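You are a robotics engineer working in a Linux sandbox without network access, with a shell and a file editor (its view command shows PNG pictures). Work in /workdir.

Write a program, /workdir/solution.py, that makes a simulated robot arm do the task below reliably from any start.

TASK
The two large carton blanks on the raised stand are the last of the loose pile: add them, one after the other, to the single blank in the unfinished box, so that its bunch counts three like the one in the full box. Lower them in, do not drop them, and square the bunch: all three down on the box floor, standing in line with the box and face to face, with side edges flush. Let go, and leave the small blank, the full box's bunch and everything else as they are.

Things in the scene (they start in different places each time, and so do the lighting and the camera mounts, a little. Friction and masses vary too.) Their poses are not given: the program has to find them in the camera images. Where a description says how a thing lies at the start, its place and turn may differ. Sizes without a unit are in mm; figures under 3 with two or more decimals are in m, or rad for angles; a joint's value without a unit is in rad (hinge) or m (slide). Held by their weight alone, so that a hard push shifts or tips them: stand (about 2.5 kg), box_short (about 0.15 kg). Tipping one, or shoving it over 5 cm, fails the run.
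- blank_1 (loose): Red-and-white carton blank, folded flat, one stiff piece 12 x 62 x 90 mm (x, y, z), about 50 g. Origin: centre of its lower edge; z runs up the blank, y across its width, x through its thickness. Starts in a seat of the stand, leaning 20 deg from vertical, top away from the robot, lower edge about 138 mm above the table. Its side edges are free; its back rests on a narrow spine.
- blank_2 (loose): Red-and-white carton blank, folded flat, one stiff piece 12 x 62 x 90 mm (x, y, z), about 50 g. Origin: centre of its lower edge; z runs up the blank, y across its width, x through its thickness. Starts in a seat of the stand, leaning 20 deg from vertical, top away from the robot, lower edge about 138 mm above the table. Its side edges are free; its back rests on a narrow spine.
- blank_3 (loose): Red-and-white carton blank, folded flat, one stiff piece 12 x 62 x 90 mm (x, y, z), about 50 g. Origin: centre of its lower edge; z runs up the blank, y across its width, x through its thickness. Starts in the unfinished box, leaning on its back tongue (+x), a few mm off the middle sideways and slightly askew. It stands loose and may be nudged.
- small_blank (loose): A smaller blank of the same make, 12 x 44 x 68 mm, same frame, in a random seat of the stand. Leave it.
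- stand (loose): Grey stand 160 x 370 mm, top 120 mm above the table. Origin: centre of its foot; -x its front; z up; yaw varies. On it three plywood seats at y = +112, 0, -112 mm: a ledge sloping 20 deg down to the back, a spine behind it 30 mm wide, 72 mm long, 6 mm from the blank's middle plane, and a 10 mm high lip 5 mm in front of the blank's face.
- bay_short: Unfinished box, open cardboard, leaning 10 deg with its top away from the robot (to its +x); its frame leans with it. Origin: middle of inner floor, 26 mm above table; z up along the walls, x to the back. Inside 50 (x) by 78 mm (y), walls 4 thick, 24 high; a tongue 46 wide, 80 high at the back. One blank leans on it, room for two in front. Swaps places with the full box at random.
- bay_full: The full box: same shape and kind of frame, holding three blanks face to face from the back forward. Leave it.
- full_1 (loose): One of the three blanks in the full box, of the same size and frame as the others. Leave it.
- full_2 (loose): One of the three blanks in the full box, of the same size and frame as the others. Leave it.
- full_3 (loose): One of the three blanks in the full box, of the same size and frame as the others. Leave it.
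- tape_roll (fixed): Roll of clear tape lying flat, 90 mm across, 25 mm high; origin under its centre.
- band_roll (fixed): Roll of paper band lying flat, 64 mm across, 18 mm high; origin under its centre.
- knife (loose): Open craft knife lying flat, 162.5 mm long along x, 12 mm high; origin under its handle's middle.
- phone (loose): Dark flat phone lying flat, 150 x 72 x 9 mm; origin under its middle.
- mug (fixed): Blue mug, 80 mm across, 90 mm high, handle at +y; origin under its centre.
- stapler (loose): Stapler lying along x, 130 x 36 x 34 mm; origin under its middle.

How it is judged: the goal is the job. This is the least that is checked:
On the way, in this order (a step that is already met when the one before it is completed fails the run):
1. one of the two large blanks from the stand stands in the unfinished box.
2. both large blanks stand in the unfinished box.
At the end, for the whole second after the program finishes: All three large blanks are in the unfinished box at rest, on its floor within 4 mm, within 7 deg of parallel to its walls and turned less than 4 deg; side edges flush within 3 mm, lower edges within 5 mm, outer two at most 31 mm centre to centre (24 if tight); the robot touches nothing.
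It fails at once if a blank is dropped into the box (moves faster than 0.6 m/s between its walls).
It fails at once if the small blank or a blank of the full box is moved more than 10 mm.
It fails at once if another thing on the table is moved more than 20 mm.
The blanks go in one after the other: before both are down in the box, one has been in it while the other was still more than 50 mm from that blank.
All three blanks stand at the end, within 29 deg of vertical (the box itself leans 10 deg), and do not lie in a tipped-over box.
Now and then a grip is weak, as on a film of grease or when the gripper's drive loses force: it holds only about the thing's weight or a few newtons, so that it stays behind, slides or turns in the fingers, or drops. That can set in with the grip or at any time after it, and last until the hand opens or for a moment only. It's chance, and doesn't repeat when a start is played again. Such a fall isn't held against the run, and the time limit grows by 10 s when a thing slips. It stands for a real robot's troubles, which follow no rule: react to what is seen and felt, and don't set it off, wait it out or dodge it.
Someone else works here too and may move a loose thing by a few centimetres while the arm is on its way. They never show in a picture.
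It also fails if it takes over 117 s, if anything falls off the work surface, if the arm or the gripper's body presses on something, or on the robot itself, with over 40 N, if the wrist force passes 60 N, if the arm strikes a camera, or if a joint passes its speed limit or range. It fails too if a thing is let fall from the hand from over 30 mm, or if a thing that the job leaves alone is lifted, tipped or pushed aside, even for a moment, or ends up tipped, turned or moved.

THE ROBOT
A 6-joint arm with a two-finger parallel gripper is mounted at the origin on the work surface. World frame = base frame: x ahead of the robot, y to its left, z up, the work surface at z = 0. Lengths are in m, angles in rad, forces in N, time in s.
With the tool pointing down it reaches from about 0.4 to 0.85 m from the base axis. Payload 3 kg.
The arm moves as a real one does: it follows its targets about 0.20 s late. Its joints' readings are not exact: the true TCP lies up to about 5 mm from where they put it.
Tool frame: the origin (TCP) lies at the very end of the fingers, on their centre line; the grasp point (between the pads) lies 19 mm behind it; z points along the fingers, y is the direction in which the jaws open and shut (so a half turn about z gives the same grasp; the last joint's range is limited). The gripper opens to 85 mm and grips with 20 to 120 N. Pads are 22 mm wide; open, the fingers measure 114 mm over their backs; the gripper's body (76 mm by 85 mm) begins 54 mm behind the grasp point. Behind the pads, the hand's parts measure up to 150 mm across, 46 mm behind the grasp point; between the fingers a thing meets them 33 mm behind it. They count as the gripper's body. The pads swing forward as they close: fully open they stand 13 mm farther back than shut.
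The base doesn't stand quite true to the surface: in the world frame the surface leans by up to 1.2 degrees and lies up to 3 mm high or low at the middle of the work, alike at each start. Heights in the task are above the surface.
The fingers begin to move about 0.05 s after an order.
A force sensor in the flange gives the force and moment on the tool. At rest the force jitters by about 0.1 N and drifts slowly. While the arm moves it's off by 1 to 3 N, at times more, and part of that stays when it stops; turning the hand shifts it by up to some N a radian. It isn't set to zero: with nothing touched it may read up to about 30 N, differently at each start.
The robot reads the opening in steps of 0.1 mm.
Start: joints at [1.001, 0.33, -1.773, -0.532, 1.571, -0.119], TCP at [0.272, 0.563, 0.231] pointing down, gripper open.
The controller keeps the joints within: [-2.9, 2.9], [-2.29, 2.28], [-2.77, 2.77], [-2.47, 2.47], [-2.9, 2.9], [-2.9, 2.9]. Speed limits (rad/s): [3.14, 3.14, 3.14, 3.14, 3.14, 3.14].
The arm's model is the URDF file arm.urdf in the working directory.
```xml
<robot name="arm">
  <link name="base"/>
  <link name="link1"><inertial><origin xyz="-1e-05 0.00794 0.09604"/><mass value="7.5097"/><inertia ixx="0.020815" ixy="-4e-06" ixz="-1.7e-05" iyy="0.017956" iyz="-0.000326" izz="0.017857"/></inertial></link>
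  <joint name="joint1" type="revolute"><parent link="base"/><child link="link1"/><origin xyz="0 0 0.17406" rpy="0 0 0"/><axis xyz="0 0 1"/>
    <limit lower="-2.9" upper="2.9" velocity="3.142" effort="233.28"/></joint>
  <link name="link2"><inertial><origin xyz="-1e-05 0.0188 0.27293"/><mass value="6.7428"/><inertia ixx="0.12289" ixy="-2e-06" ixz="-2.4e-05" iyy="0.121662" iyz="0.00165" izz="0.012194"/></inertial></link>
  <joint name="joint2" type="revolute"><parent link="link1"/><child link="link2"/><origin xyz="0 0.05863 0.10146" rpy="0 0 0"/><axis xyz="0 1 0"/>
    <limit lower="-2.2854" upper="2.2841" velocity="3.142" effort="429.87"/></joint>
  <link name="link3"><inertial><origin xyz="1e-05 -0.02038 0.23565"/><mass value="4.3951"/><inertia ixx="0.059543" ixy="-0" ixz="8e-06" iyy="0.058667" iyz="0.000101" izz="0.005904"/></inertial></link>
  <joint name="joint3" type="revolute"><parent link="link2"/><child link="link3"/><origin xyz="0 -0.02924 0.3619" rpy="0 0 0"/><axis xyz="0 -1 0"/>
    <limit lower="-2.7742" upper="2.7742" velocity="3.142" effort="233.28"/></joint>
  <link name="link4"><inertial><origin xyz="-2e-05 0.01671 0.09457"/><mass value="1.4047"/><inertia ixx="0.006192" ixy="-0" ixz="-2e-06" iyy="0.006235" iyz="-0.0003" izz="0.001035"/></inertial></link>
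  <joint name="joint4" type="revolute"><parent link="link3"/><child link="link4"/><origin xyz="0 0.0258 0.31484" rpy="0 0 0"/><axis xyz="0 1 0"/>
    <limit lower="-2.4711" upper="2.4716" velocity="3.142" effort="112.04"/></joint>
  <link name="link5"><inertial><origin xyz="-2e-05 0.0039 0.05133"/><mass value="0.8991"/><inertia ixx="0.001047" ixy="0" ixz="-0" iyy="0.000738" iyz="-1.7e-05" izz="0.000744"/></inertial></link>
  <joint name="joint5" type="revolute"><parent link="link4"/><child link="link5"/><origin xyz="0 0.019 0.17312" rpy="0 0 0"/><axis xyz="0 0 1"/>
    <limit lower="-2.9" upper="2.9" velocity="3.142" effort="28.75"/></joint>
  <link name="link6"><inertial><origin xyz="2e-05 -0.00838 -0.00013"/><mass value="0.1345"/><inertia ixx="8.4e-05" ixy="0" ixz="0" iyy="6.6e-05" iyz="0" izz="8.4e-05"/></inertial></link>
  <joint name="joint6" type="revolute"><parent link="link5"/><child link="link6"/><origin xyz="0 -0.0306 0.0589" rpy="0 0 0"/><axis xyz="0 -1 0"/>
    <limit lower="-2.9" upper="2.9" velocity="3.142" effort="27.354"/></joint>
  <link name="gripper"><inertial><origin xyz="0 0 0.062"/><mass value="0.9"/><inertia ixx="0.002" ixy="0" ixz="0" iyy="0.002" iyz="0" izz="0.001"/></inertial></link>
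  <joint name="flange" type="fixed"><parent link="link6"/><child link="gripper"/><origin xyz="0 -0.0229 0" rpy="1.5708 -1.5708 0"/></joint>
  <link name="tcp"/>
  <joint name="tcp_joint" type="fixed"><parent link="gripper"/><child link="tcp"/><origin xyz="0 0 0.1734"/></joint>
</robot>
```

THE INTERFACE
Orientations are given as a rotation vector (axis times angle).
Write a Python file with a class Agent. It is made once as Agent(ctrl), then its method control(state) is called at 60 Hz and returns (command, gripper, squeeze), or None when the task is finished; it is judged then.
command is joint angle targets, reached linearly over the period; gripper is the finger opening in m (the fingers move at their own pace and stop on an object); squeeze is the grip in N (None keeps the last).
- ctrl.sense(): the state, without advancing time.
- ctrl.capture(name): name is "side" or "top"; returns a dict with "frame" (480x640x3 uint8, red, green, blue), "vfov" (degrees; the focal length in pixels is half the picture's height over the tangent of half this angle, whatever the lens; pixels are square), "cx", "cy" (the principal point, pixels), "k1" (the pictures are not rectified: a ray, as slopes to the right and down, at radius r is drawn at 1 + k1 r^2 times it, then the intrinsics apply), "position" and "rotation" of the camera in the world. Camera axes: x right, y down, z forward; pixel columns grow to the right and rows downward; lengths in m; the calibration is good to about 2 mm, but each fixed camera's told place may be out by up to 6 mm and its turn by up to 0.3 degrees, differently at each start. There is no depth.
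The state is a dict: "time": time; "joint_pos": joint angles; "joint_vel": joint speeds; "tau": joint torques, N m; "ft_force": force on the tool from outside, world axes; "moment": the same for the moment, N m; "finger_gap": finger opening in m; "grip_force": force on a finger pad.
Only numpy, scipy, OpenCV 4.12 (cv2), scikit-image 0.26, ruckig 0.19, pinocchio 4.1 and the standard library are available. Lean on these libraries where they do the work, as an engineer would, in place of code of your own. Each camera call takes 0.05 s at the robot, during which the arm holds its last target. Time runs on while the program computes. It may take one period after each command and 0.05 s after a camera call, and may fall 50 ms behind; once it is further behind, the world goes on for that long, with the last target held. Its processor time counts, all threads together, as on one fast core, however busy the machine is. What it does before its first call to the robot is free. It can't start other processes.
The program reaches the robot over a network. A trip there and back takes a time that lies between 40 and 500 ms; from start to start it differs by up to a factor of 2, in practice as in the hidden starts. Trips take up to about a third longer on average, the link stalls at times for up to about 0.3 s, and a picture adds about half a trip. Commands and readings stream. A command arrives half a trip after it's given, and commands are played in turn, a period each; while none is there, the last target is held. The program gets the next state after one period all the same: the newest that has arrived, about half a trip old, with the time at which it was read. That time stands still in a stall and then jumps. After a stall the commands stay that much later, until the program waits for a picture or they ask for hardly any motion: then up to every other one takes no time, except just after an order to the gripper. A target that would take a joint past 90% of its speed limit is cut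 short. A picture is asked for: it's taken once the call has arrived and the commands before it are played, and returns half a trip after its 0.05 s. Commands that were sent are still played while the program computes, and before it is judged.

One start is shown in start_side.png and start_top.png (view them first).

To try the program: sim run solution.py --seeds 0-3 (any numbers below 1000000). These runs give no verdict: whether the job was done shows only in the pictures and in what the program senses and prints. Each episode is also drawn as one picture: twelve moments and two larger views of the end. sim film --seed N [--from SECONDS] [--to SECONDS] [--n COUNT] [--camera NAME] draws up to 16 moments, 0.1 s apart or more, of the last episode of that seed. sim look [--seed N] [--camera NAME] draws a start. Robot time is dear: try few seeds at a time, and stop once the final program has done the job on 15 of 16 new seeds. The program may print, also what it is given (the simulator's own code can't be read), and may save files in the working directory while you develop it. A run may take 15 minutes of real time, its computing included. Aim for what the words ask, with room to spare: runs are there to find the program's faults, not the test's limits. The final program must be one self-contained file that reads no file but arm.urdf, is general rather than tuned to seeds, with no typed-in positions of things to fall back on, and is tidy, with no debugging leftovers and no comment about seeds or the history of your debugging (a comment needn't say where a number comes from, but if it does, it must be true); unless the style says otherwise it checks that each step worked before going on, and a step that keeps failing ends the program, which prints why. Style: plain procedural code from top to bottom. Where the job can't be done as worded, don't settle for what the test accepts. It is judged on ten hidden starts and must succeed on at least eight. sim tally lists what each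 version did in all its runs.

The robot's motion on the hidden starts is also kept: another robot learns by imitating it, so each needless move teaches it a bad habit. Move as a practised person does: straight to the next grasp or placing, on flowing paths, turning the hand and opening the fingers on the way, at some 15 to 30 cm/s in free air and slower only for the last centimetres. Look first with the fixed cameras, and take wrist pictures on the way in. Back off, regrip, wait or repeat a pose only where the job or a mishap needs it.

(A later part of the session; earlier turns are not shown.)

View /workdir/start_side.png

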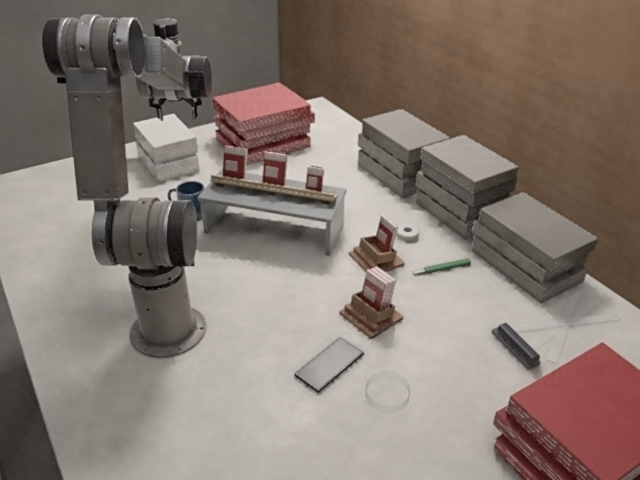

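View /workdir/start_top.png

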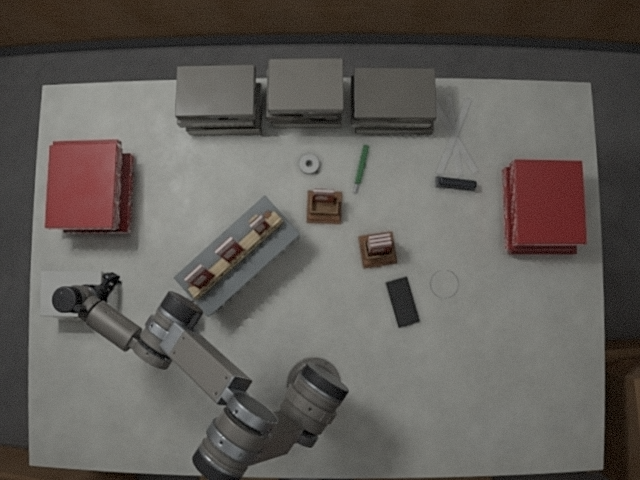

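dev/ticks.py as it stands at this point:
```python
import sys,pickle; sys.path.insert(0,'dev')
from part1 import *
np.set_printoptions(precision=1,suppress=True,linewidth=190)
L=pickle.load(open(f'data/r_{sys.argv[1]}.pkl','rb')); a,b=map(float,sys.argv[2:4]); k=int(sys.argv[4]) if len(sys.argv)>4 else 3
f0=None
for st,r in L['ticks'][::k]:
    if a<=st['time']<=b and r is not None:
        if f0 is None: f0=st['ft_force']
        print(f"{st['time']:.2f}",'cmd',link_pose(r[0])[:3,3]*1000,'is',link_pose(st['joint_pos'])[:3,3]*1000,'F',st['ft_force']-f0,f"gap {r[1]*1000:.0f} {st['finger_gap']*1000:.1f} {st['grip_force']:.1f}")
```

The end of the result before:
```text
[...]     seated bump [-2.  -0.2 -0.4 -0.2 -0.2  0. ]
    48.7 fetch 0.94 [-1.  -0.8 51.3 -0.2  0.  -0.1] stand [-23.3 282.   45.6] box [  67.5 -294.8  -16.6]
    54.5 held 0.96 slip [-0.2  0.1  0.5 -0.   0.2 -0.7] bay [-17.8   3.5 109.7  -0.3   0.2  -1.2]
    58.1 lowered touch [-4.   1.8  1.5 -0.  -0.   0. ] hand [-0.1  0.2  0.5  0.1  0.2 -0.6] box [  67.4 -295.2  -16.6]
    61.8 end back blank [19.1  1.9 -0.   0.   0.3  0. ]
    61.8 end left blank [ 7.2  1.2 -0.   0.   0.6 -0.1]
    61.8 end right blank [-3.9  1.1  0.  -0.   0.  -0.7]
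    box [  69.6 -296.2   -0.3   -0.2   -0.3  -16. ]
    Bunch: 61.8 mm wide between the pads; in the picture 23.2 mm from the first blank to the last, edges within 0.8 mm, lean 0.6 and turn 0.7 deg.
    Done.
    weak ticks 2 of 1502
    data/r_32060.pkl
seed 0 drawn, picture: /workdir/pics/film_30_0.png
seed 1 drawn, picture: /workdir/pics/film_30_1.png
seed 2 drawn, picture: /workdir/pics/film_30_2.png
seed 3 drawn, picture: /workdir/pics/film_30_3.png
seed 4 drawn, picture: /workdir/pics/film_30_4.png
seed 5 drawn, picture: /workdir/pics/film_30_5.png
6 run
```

```bash
cd /workdir; sim film --seed 4 --from 11.6 --to 13.1 --n 12
```

View /workdir/pics/film_30_5.png

View /workdir/pics/film_30_4.png

View /workdir/pics/film_30_0.png

```text
picture: /workdir/pics/part_0_4.png
```

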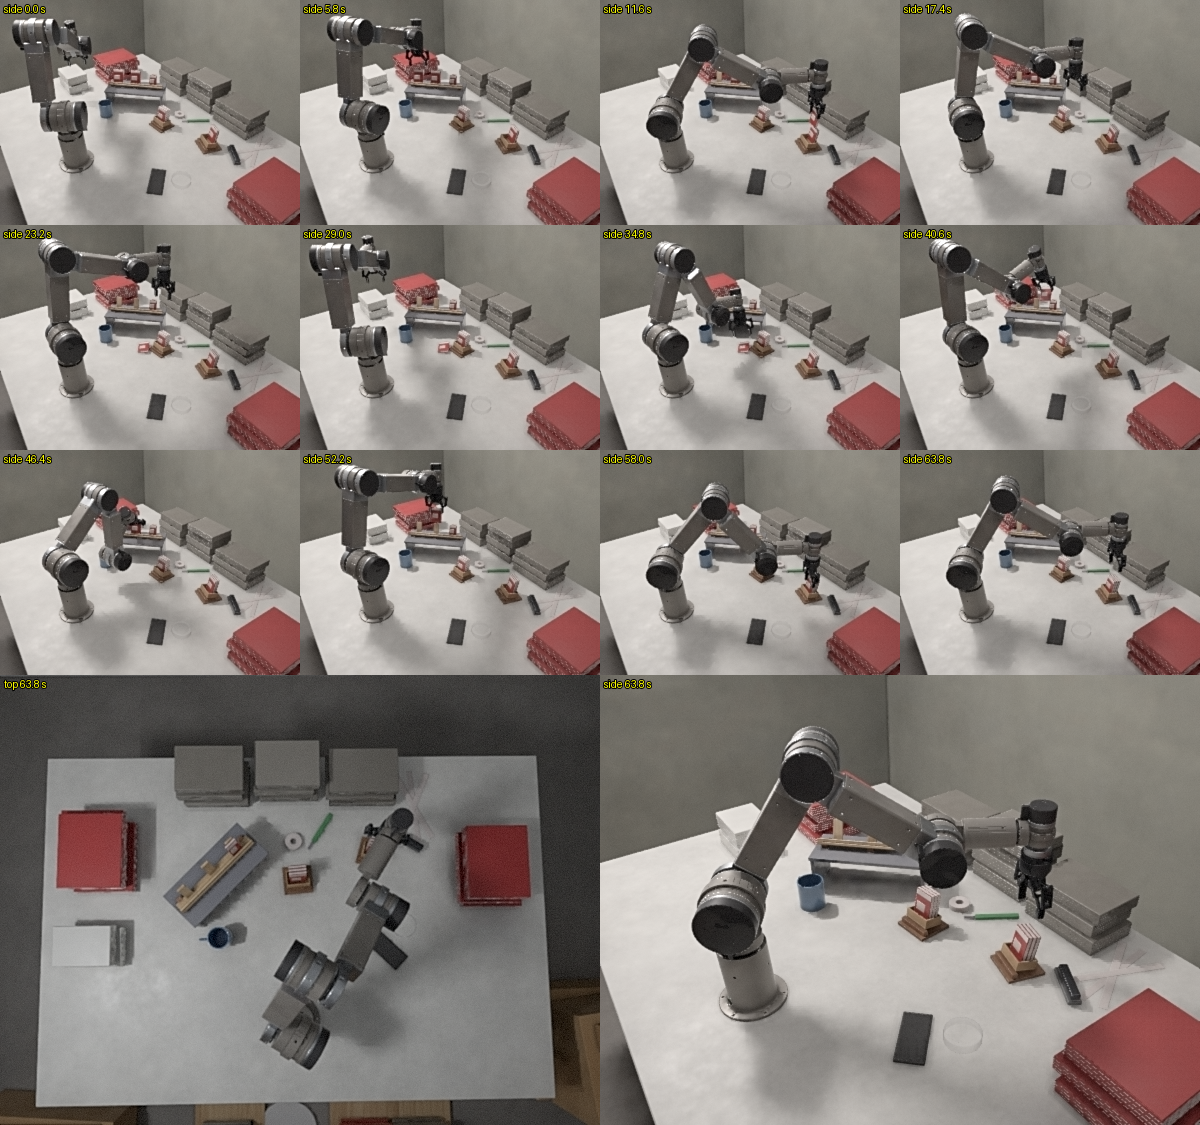

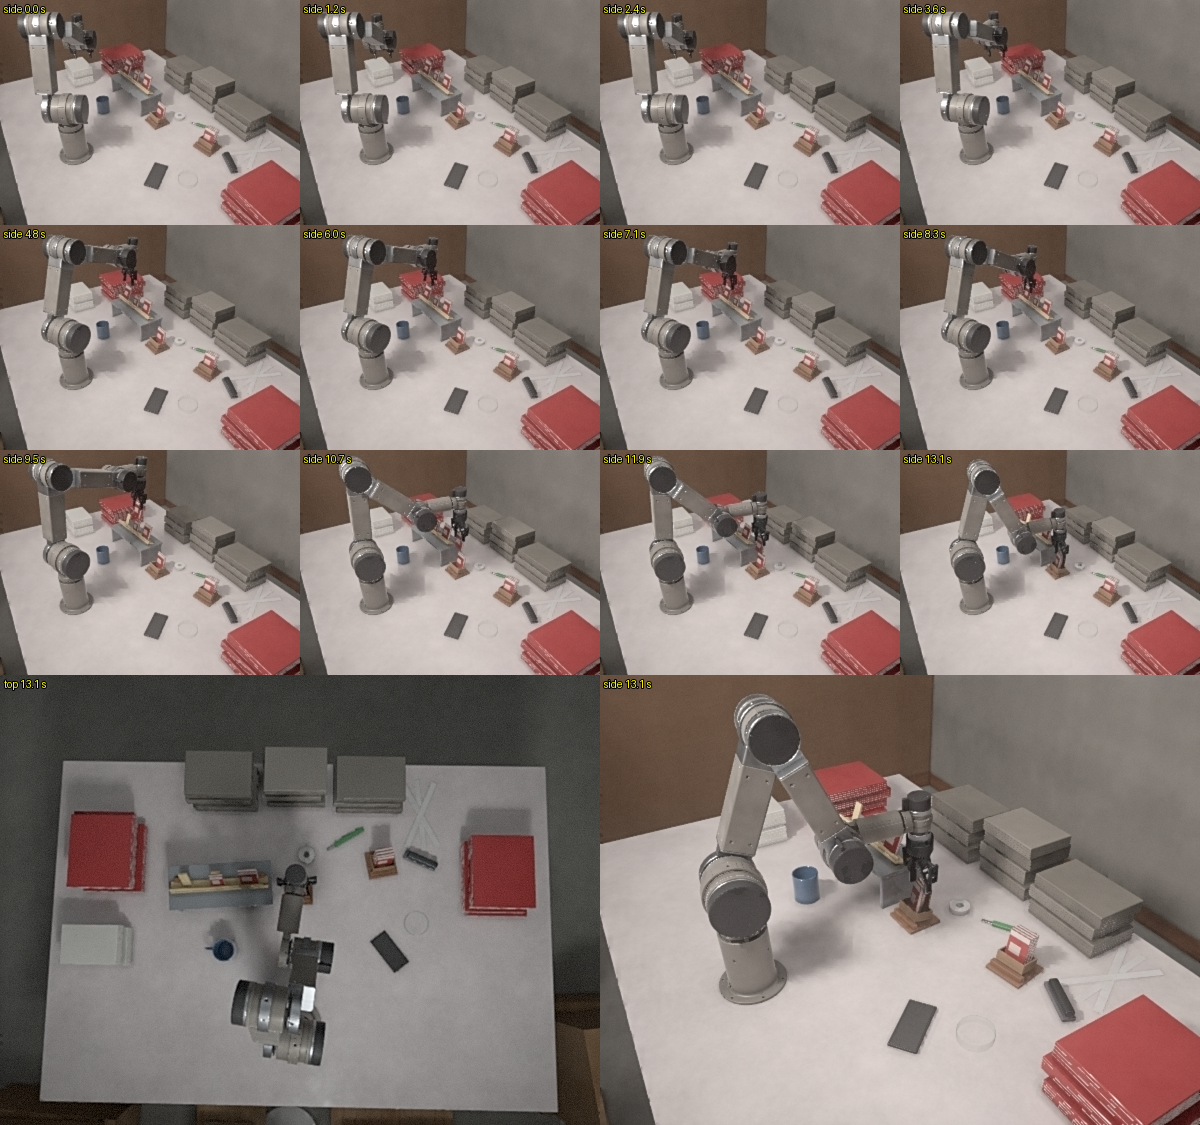

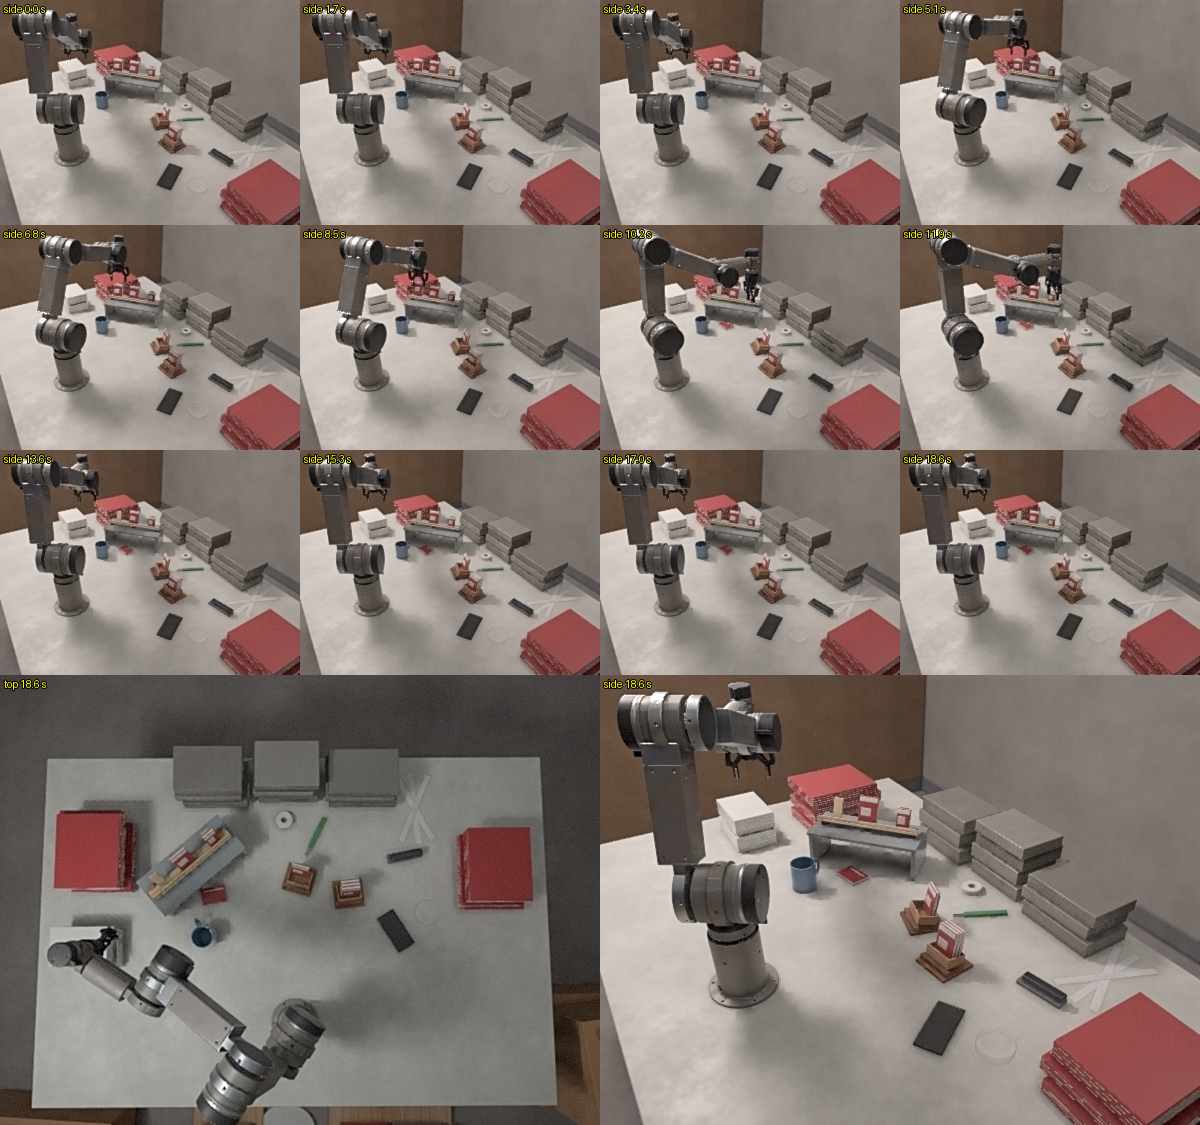

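View /workdir/pics/part_0_4.png

```bash
cd /workdir; python3 dev/ticks.py 30890 22.3 26 4; python3 dev/ticks.py 32060 44.5 47.3 6
```

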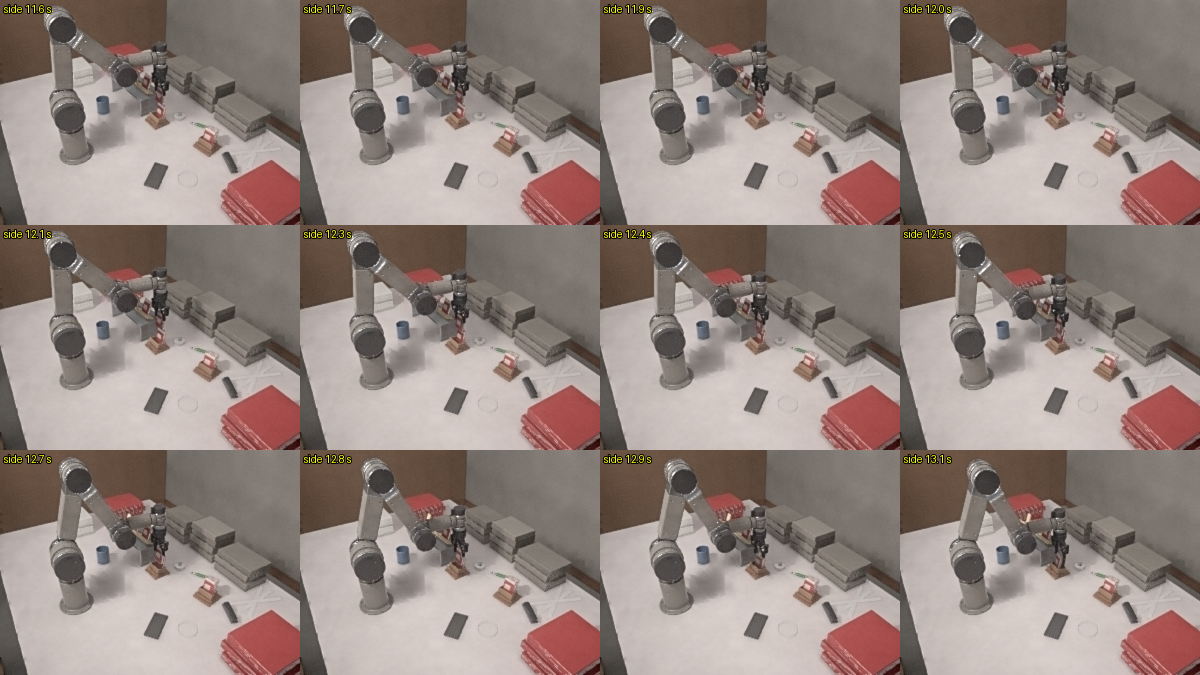

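```text
22.34 cmd [543.8 -75.9 266.7] is [524.6  46.  302.2] F [0. 0. 0.] gap 45 61.5 24.1
22.41 cmd [545.4 -85.  250.7] is [527.9  27.7 302.5] F [ 0.6 -0.1 -1.6] gap 45 61.5 24.1
22.48 cmd [546.9 -94.  234.5] is [531.1   9.4 303.7] F [ 1.4  0.5 -0.7] gap 45 61.5 24.1
22.52 cmd [ 548.3 -102.6  218.8] is [533.5  -4.1 304.6] F [-0.1 -0.3  0.7] gap 45 61.5 24.1
22.59 cmd [ 549.4 -110.   205.2] is [536.6 -21.1 302.7] F [0.5 0.8 1.2] gap 45 61.5 24.1
22.66 cmd [ 550.  -115.4  195.5] is [539.3 -36.6 297.1] F [ 0.3 -0.8  0.6] gap 45 61.5 24.1
22.73 cmd [ 550.3 -118.4  190. ] is [542.2 -52.  286.8] F [ 0.1 -1.4 -0.2] gap 45 61.5 24.1
22.81 cmd [ 550.4 -119.5  188. ] is [544.7 -65.2 273. ] F [-0.   0.3 -0. ] gap 45 61.5 24.1
22.86 cmd [ 550.4 -119.6  187.6] is [546.3 -72.9 262.5] F [0.7 1.3 0.8] gap 45 61.5 24.1
22.93 cmd [ 550.4 -119.7  187.6] is [548.2 -82.8 247.7] F [-0.1  0.8 -0.2] gap 45 61.5 24.1
23.00 cmd [ 550.4 -119.7  187.6] is [549.9 -92.8 231.2] F [-1.1  0.9 -0.1] gap 45 61.5 24.1
23.07 cmd [ 550.4 -119.7  187.6] is [ 551.1 -101.3  216.7] F [-0.6  1.  -1.6] gap 45 61.5 24.1
23.14 cmd [ 550.4 -119.7  187.6] is [ 551.6 -106.9  206.6] F [-0.4  0.4 -1.5] gap 64 61.5 24.1
23.20 cmd [ 550.4 -119.7  187.6] is [ 551.9 -110.4  200.4] F [ 0.5  0.7 -1.3] gap 64 61.5 24.1
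24.12 cmd [ 550.4 -119.7  187.6] is [ 550.5 -119.7  187.7] F [-0.2  0.5 -0.6] gap 64 64.5 0.0
24.18 cmd [ 550.2 -119.8  186.6] is [ 550.5 -119.7  187.7] F [-0.6  0.7 -0.2] gap 64 64.5 0.0
24.26 cmd [ 549.4 -120.1  183.2] is [ 550.5 -119.7  187.7] F [-0.5  0.8 -0.3] gap 64 64.5 0.0
24.32 cmd [ 547.9 -120.6  176.8] is [ 550.5 -119.7  187.7] F [-0.7  0.4 -0.4] gap 45 64.5 0.0
24.36 cmd [ 546.  -121.4  168.6] is [ 550.5 -119.7  187.7] F [-0.4  0.7 -0.3] gap 45 64.5 0.0
24.46 cmd [ 544.3 -121.9  160.6] is [ 550.5 -119.7  187.6] F [-0.7  0.7 -0.2] gap 45 64.5 0.0
24.51 cmd [ 543.4 -122.2  153.9] is [ 550.4 -119.7  187.6] F [-0.2  1.  -0.3] gap 45 64.5 0.0
24.58 cmd [ 543.3 -122.3  148.4] is [ 550.3 -119.6  187. ] F [-0.   0.9 -0.2] gap 45 64.5 0.0
24.66 cmd [ 543.4 -122.3  143.3] is [ 549.9 -119.7  184.9] F [-0.7  1.  -0. ] gap 45 57.5 0.0
24.73 cmd [ 543.4 -122.3  143.3] is [ 549.1 -120.2  181. ] F [-0.2  0.5  0.6] gap 45 47.6 0.0
24.78 cmd [ 543.4 -122.3  143.3] is [ 547.9 -120.7  176.1] F [-0.8  1.4 -0.3] gap 45 45.0 0.0
24.86 cmd [ 543.4 -122.3  143.3] is [ 546.4 -121.2  168.8] F [-0.3 -0.3  0.7] gap 45 45.0 0.0
24.93 cmd [ 543.4 -122.3  143.3] is [ 545.2 -121.6  162.4] F [-0.7  0.7 -0.8] gap 45 45.0 0.0
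25.43 cmd [ 543.4 -122.3  143.3] is [ 543.5 -122.1  143.6] F [-0.6  0.7  0.4] gap 85 45.0 0.0
25.51 cmd [ 543.4 -122.3  143.3] is [ 543.5 -122.1  143.5] F [-0.4  1.1 -0. ] gap 85 45.0 0.0
25.57 cmd [ 543.4 -122.3  143.3] is [ 543.5 -122.1  143.4] F [-0.8  0.7 -0. ] gap 85 45.0 0.0
25.64 cmd [ 543.4 -122.3  143.3] is [ 543.5 -122.1  143.4] F [-0.5  0.6 -0. ] gap 85 45.0 0.0
25.71 cmd [ 543.4 -122.3  143.3] is [ 543.5 -122.1  143.4] F [-0.3  1.  -0.1] gap 85 45.0 0.0
25.76 cmd [ 543.4 -122.3  143.3] is [ 543.5 -122.1  143.3] F [-0.6  0.6  0.2] gap 85 46.4 0.0
25.84 cmd [ 543.4 -122.3  143.3] is [ 543.5 -122.1  143.3] F [-0.4  0.8 -0.2] gap 85 58.2 0.0
25.91 cmd [ 543.4 -122.3  143.3] is [ 543.5 -122.1  143.3] F [-0.5  0.8 -0.2] gap 85 67.8 0.0
25.97 cmd [ 543.4 -122.3  143.3] is [ 543.5 -122.1  143.3] F [-0.5  1.   0.1] gap 85 75.7 0.0
44.52 cmd [545.6 294.8 198.6] is [546.7 295.4 201.6] F [0. 0. 0.] gap 45 61.3 24.7
44.62 cmd [545.5 294.7 198.2] is [546.6 295.4 201.3] F [0.5 0.5 2.2] gap 45 61.3 24.7
44.73 cmd [545.4 294.6 197.8] is [546.5 295.3 201.2] F [3.  1.5 6.4] gap 45 61.3 24.9
44.83 cmd [545.3 294.5 197.5] is [546.2 295.2 201.3] F [3.9 1.7 9.8] gap 45 61.3 25.0
44.91 cmd [545.2 294.4 197.1] is [546.1 295.2 201.2] F [ 4.5  1.5 10.9] gap 45 61.3 25.0
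45.01 cmd [546.1 295.2 201.2] is [546.  295.2 201.2] F [ 5.2  2.4 13.8] gap 85 61.3 25.1
45.11 cmd [546.1 295.2 201.2] is [545.9 295.2 201.2] F [ 6.2  3.1 16.9] gap 85 61.3 25.2
45.23 cmd [546.1 295.2 201.2] is [545.8 295.1 201.2] F [ 7.6  4.1 20.6] gap 85 61.3 25.3
45.33 cmd [546.1 295.2 201.2] is [545.7 295.1 201.2] F [ 8.1  4.2 22.4] gap 85 61.3 25.4
45.42 cmd [546.1 295.2 201.2] is [545.5 295.1 201. ] F [ 7.2  4.  24.7] gap 85 61.3 25.6
45.52 cmd [546.1 295.2 201.2] is [545.3 295.  200.5] F [-0.3  0.5  0.5] gap 85 68.2 0.0
45.60 cmd [546.1 295.2 201.2] is [545.3 295.  200.5] F [-0.1  0.3  0.1] gap 85 79.4 0.0
45.72 cmd [545.8 294.9 201.6] is [545.3 295.  199.6] F [0.9 0.2 0.6] gap 85 85.0 0.0
45.83 cmd [543.7 292.7 204.1] is [545.4 295.  198.8] F [0.2 0.2 0.4] gap 85 85.0 0.0
45.92 cmd [538.8 287.5 209.9] is [545.4 295.  198.7] F [-0.3  0.4  0.4] gap 85 85.0 0.0
46.02 cmd [531.8 280.2 218.3] is [545.6 295.1 199.6] F [ 0.   0.2 -0.1] gap 85 85.0 0.0
46.12 cmd [525.3 273.4 229.1] is [545.7 295.1 200.3] F [-0.8  0.4 -0. ] gap 85 85.0 0.0
46.22 cmd [522.3 269.5 241.4] is [545.8 295.1 201.1] F [ 0.2 -0.   0.3] gap 85 85.0 0.0
46.32 cmd [524.1 269.1 250.1] is [544.8 294.8 202.5] F [ 0.2  0.5 -0. ] gap 85 85.0 0.0
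46.42 cmd [528.3 270.7 252.5] is [542.  290.7 205.4] F [ 0.7  1.3 -0.5] gap 85 85.0 0.0
46.52 cmd [531.9 272.5 252. ] is [537.1 285.  210.8] F [-0.   1.7 -0.1] gap 85 85.0 0.0
46.60 cmd [533.6 274.  251.8] is [532.8 280.2 217.4] F [ 0.5  0.8 -1.4] gap 85 85.0 0.0
46.72 cmd [533.4 275.  252.3] is [527.2 273.8 231.2] F [-0.8  0.1 -0.5] gap 85 85.0 0.0
46.83 cmd [531.7 275.6 253.2] is [525.3 271.5 242.2] F [0.7 1.  0.2] gap 85 85.0 0.0
46.92 cmd [530.8 276.3 253.1] is [527.8 269.4 248.6] F [0.3 1.  0.1] gap 85 85.0 0.0
47.02 cmd [532.7 277.8 251.5] is [529.9 267.7 249.1] F [0.4 0.1 0.5] gap 85 85.0 0.0
47.12 cmd [536.  279.7 249.6] is [531.7 268.2 248.5] F [-0.2  1.6  0.8] gap 85 85.0 0.0
47.22 cmd [538.4 281.4 248.8] is [533.  269.3 248.8] F [ 0.7  1.3 -0.4] gap 85 85.0 0.0
```

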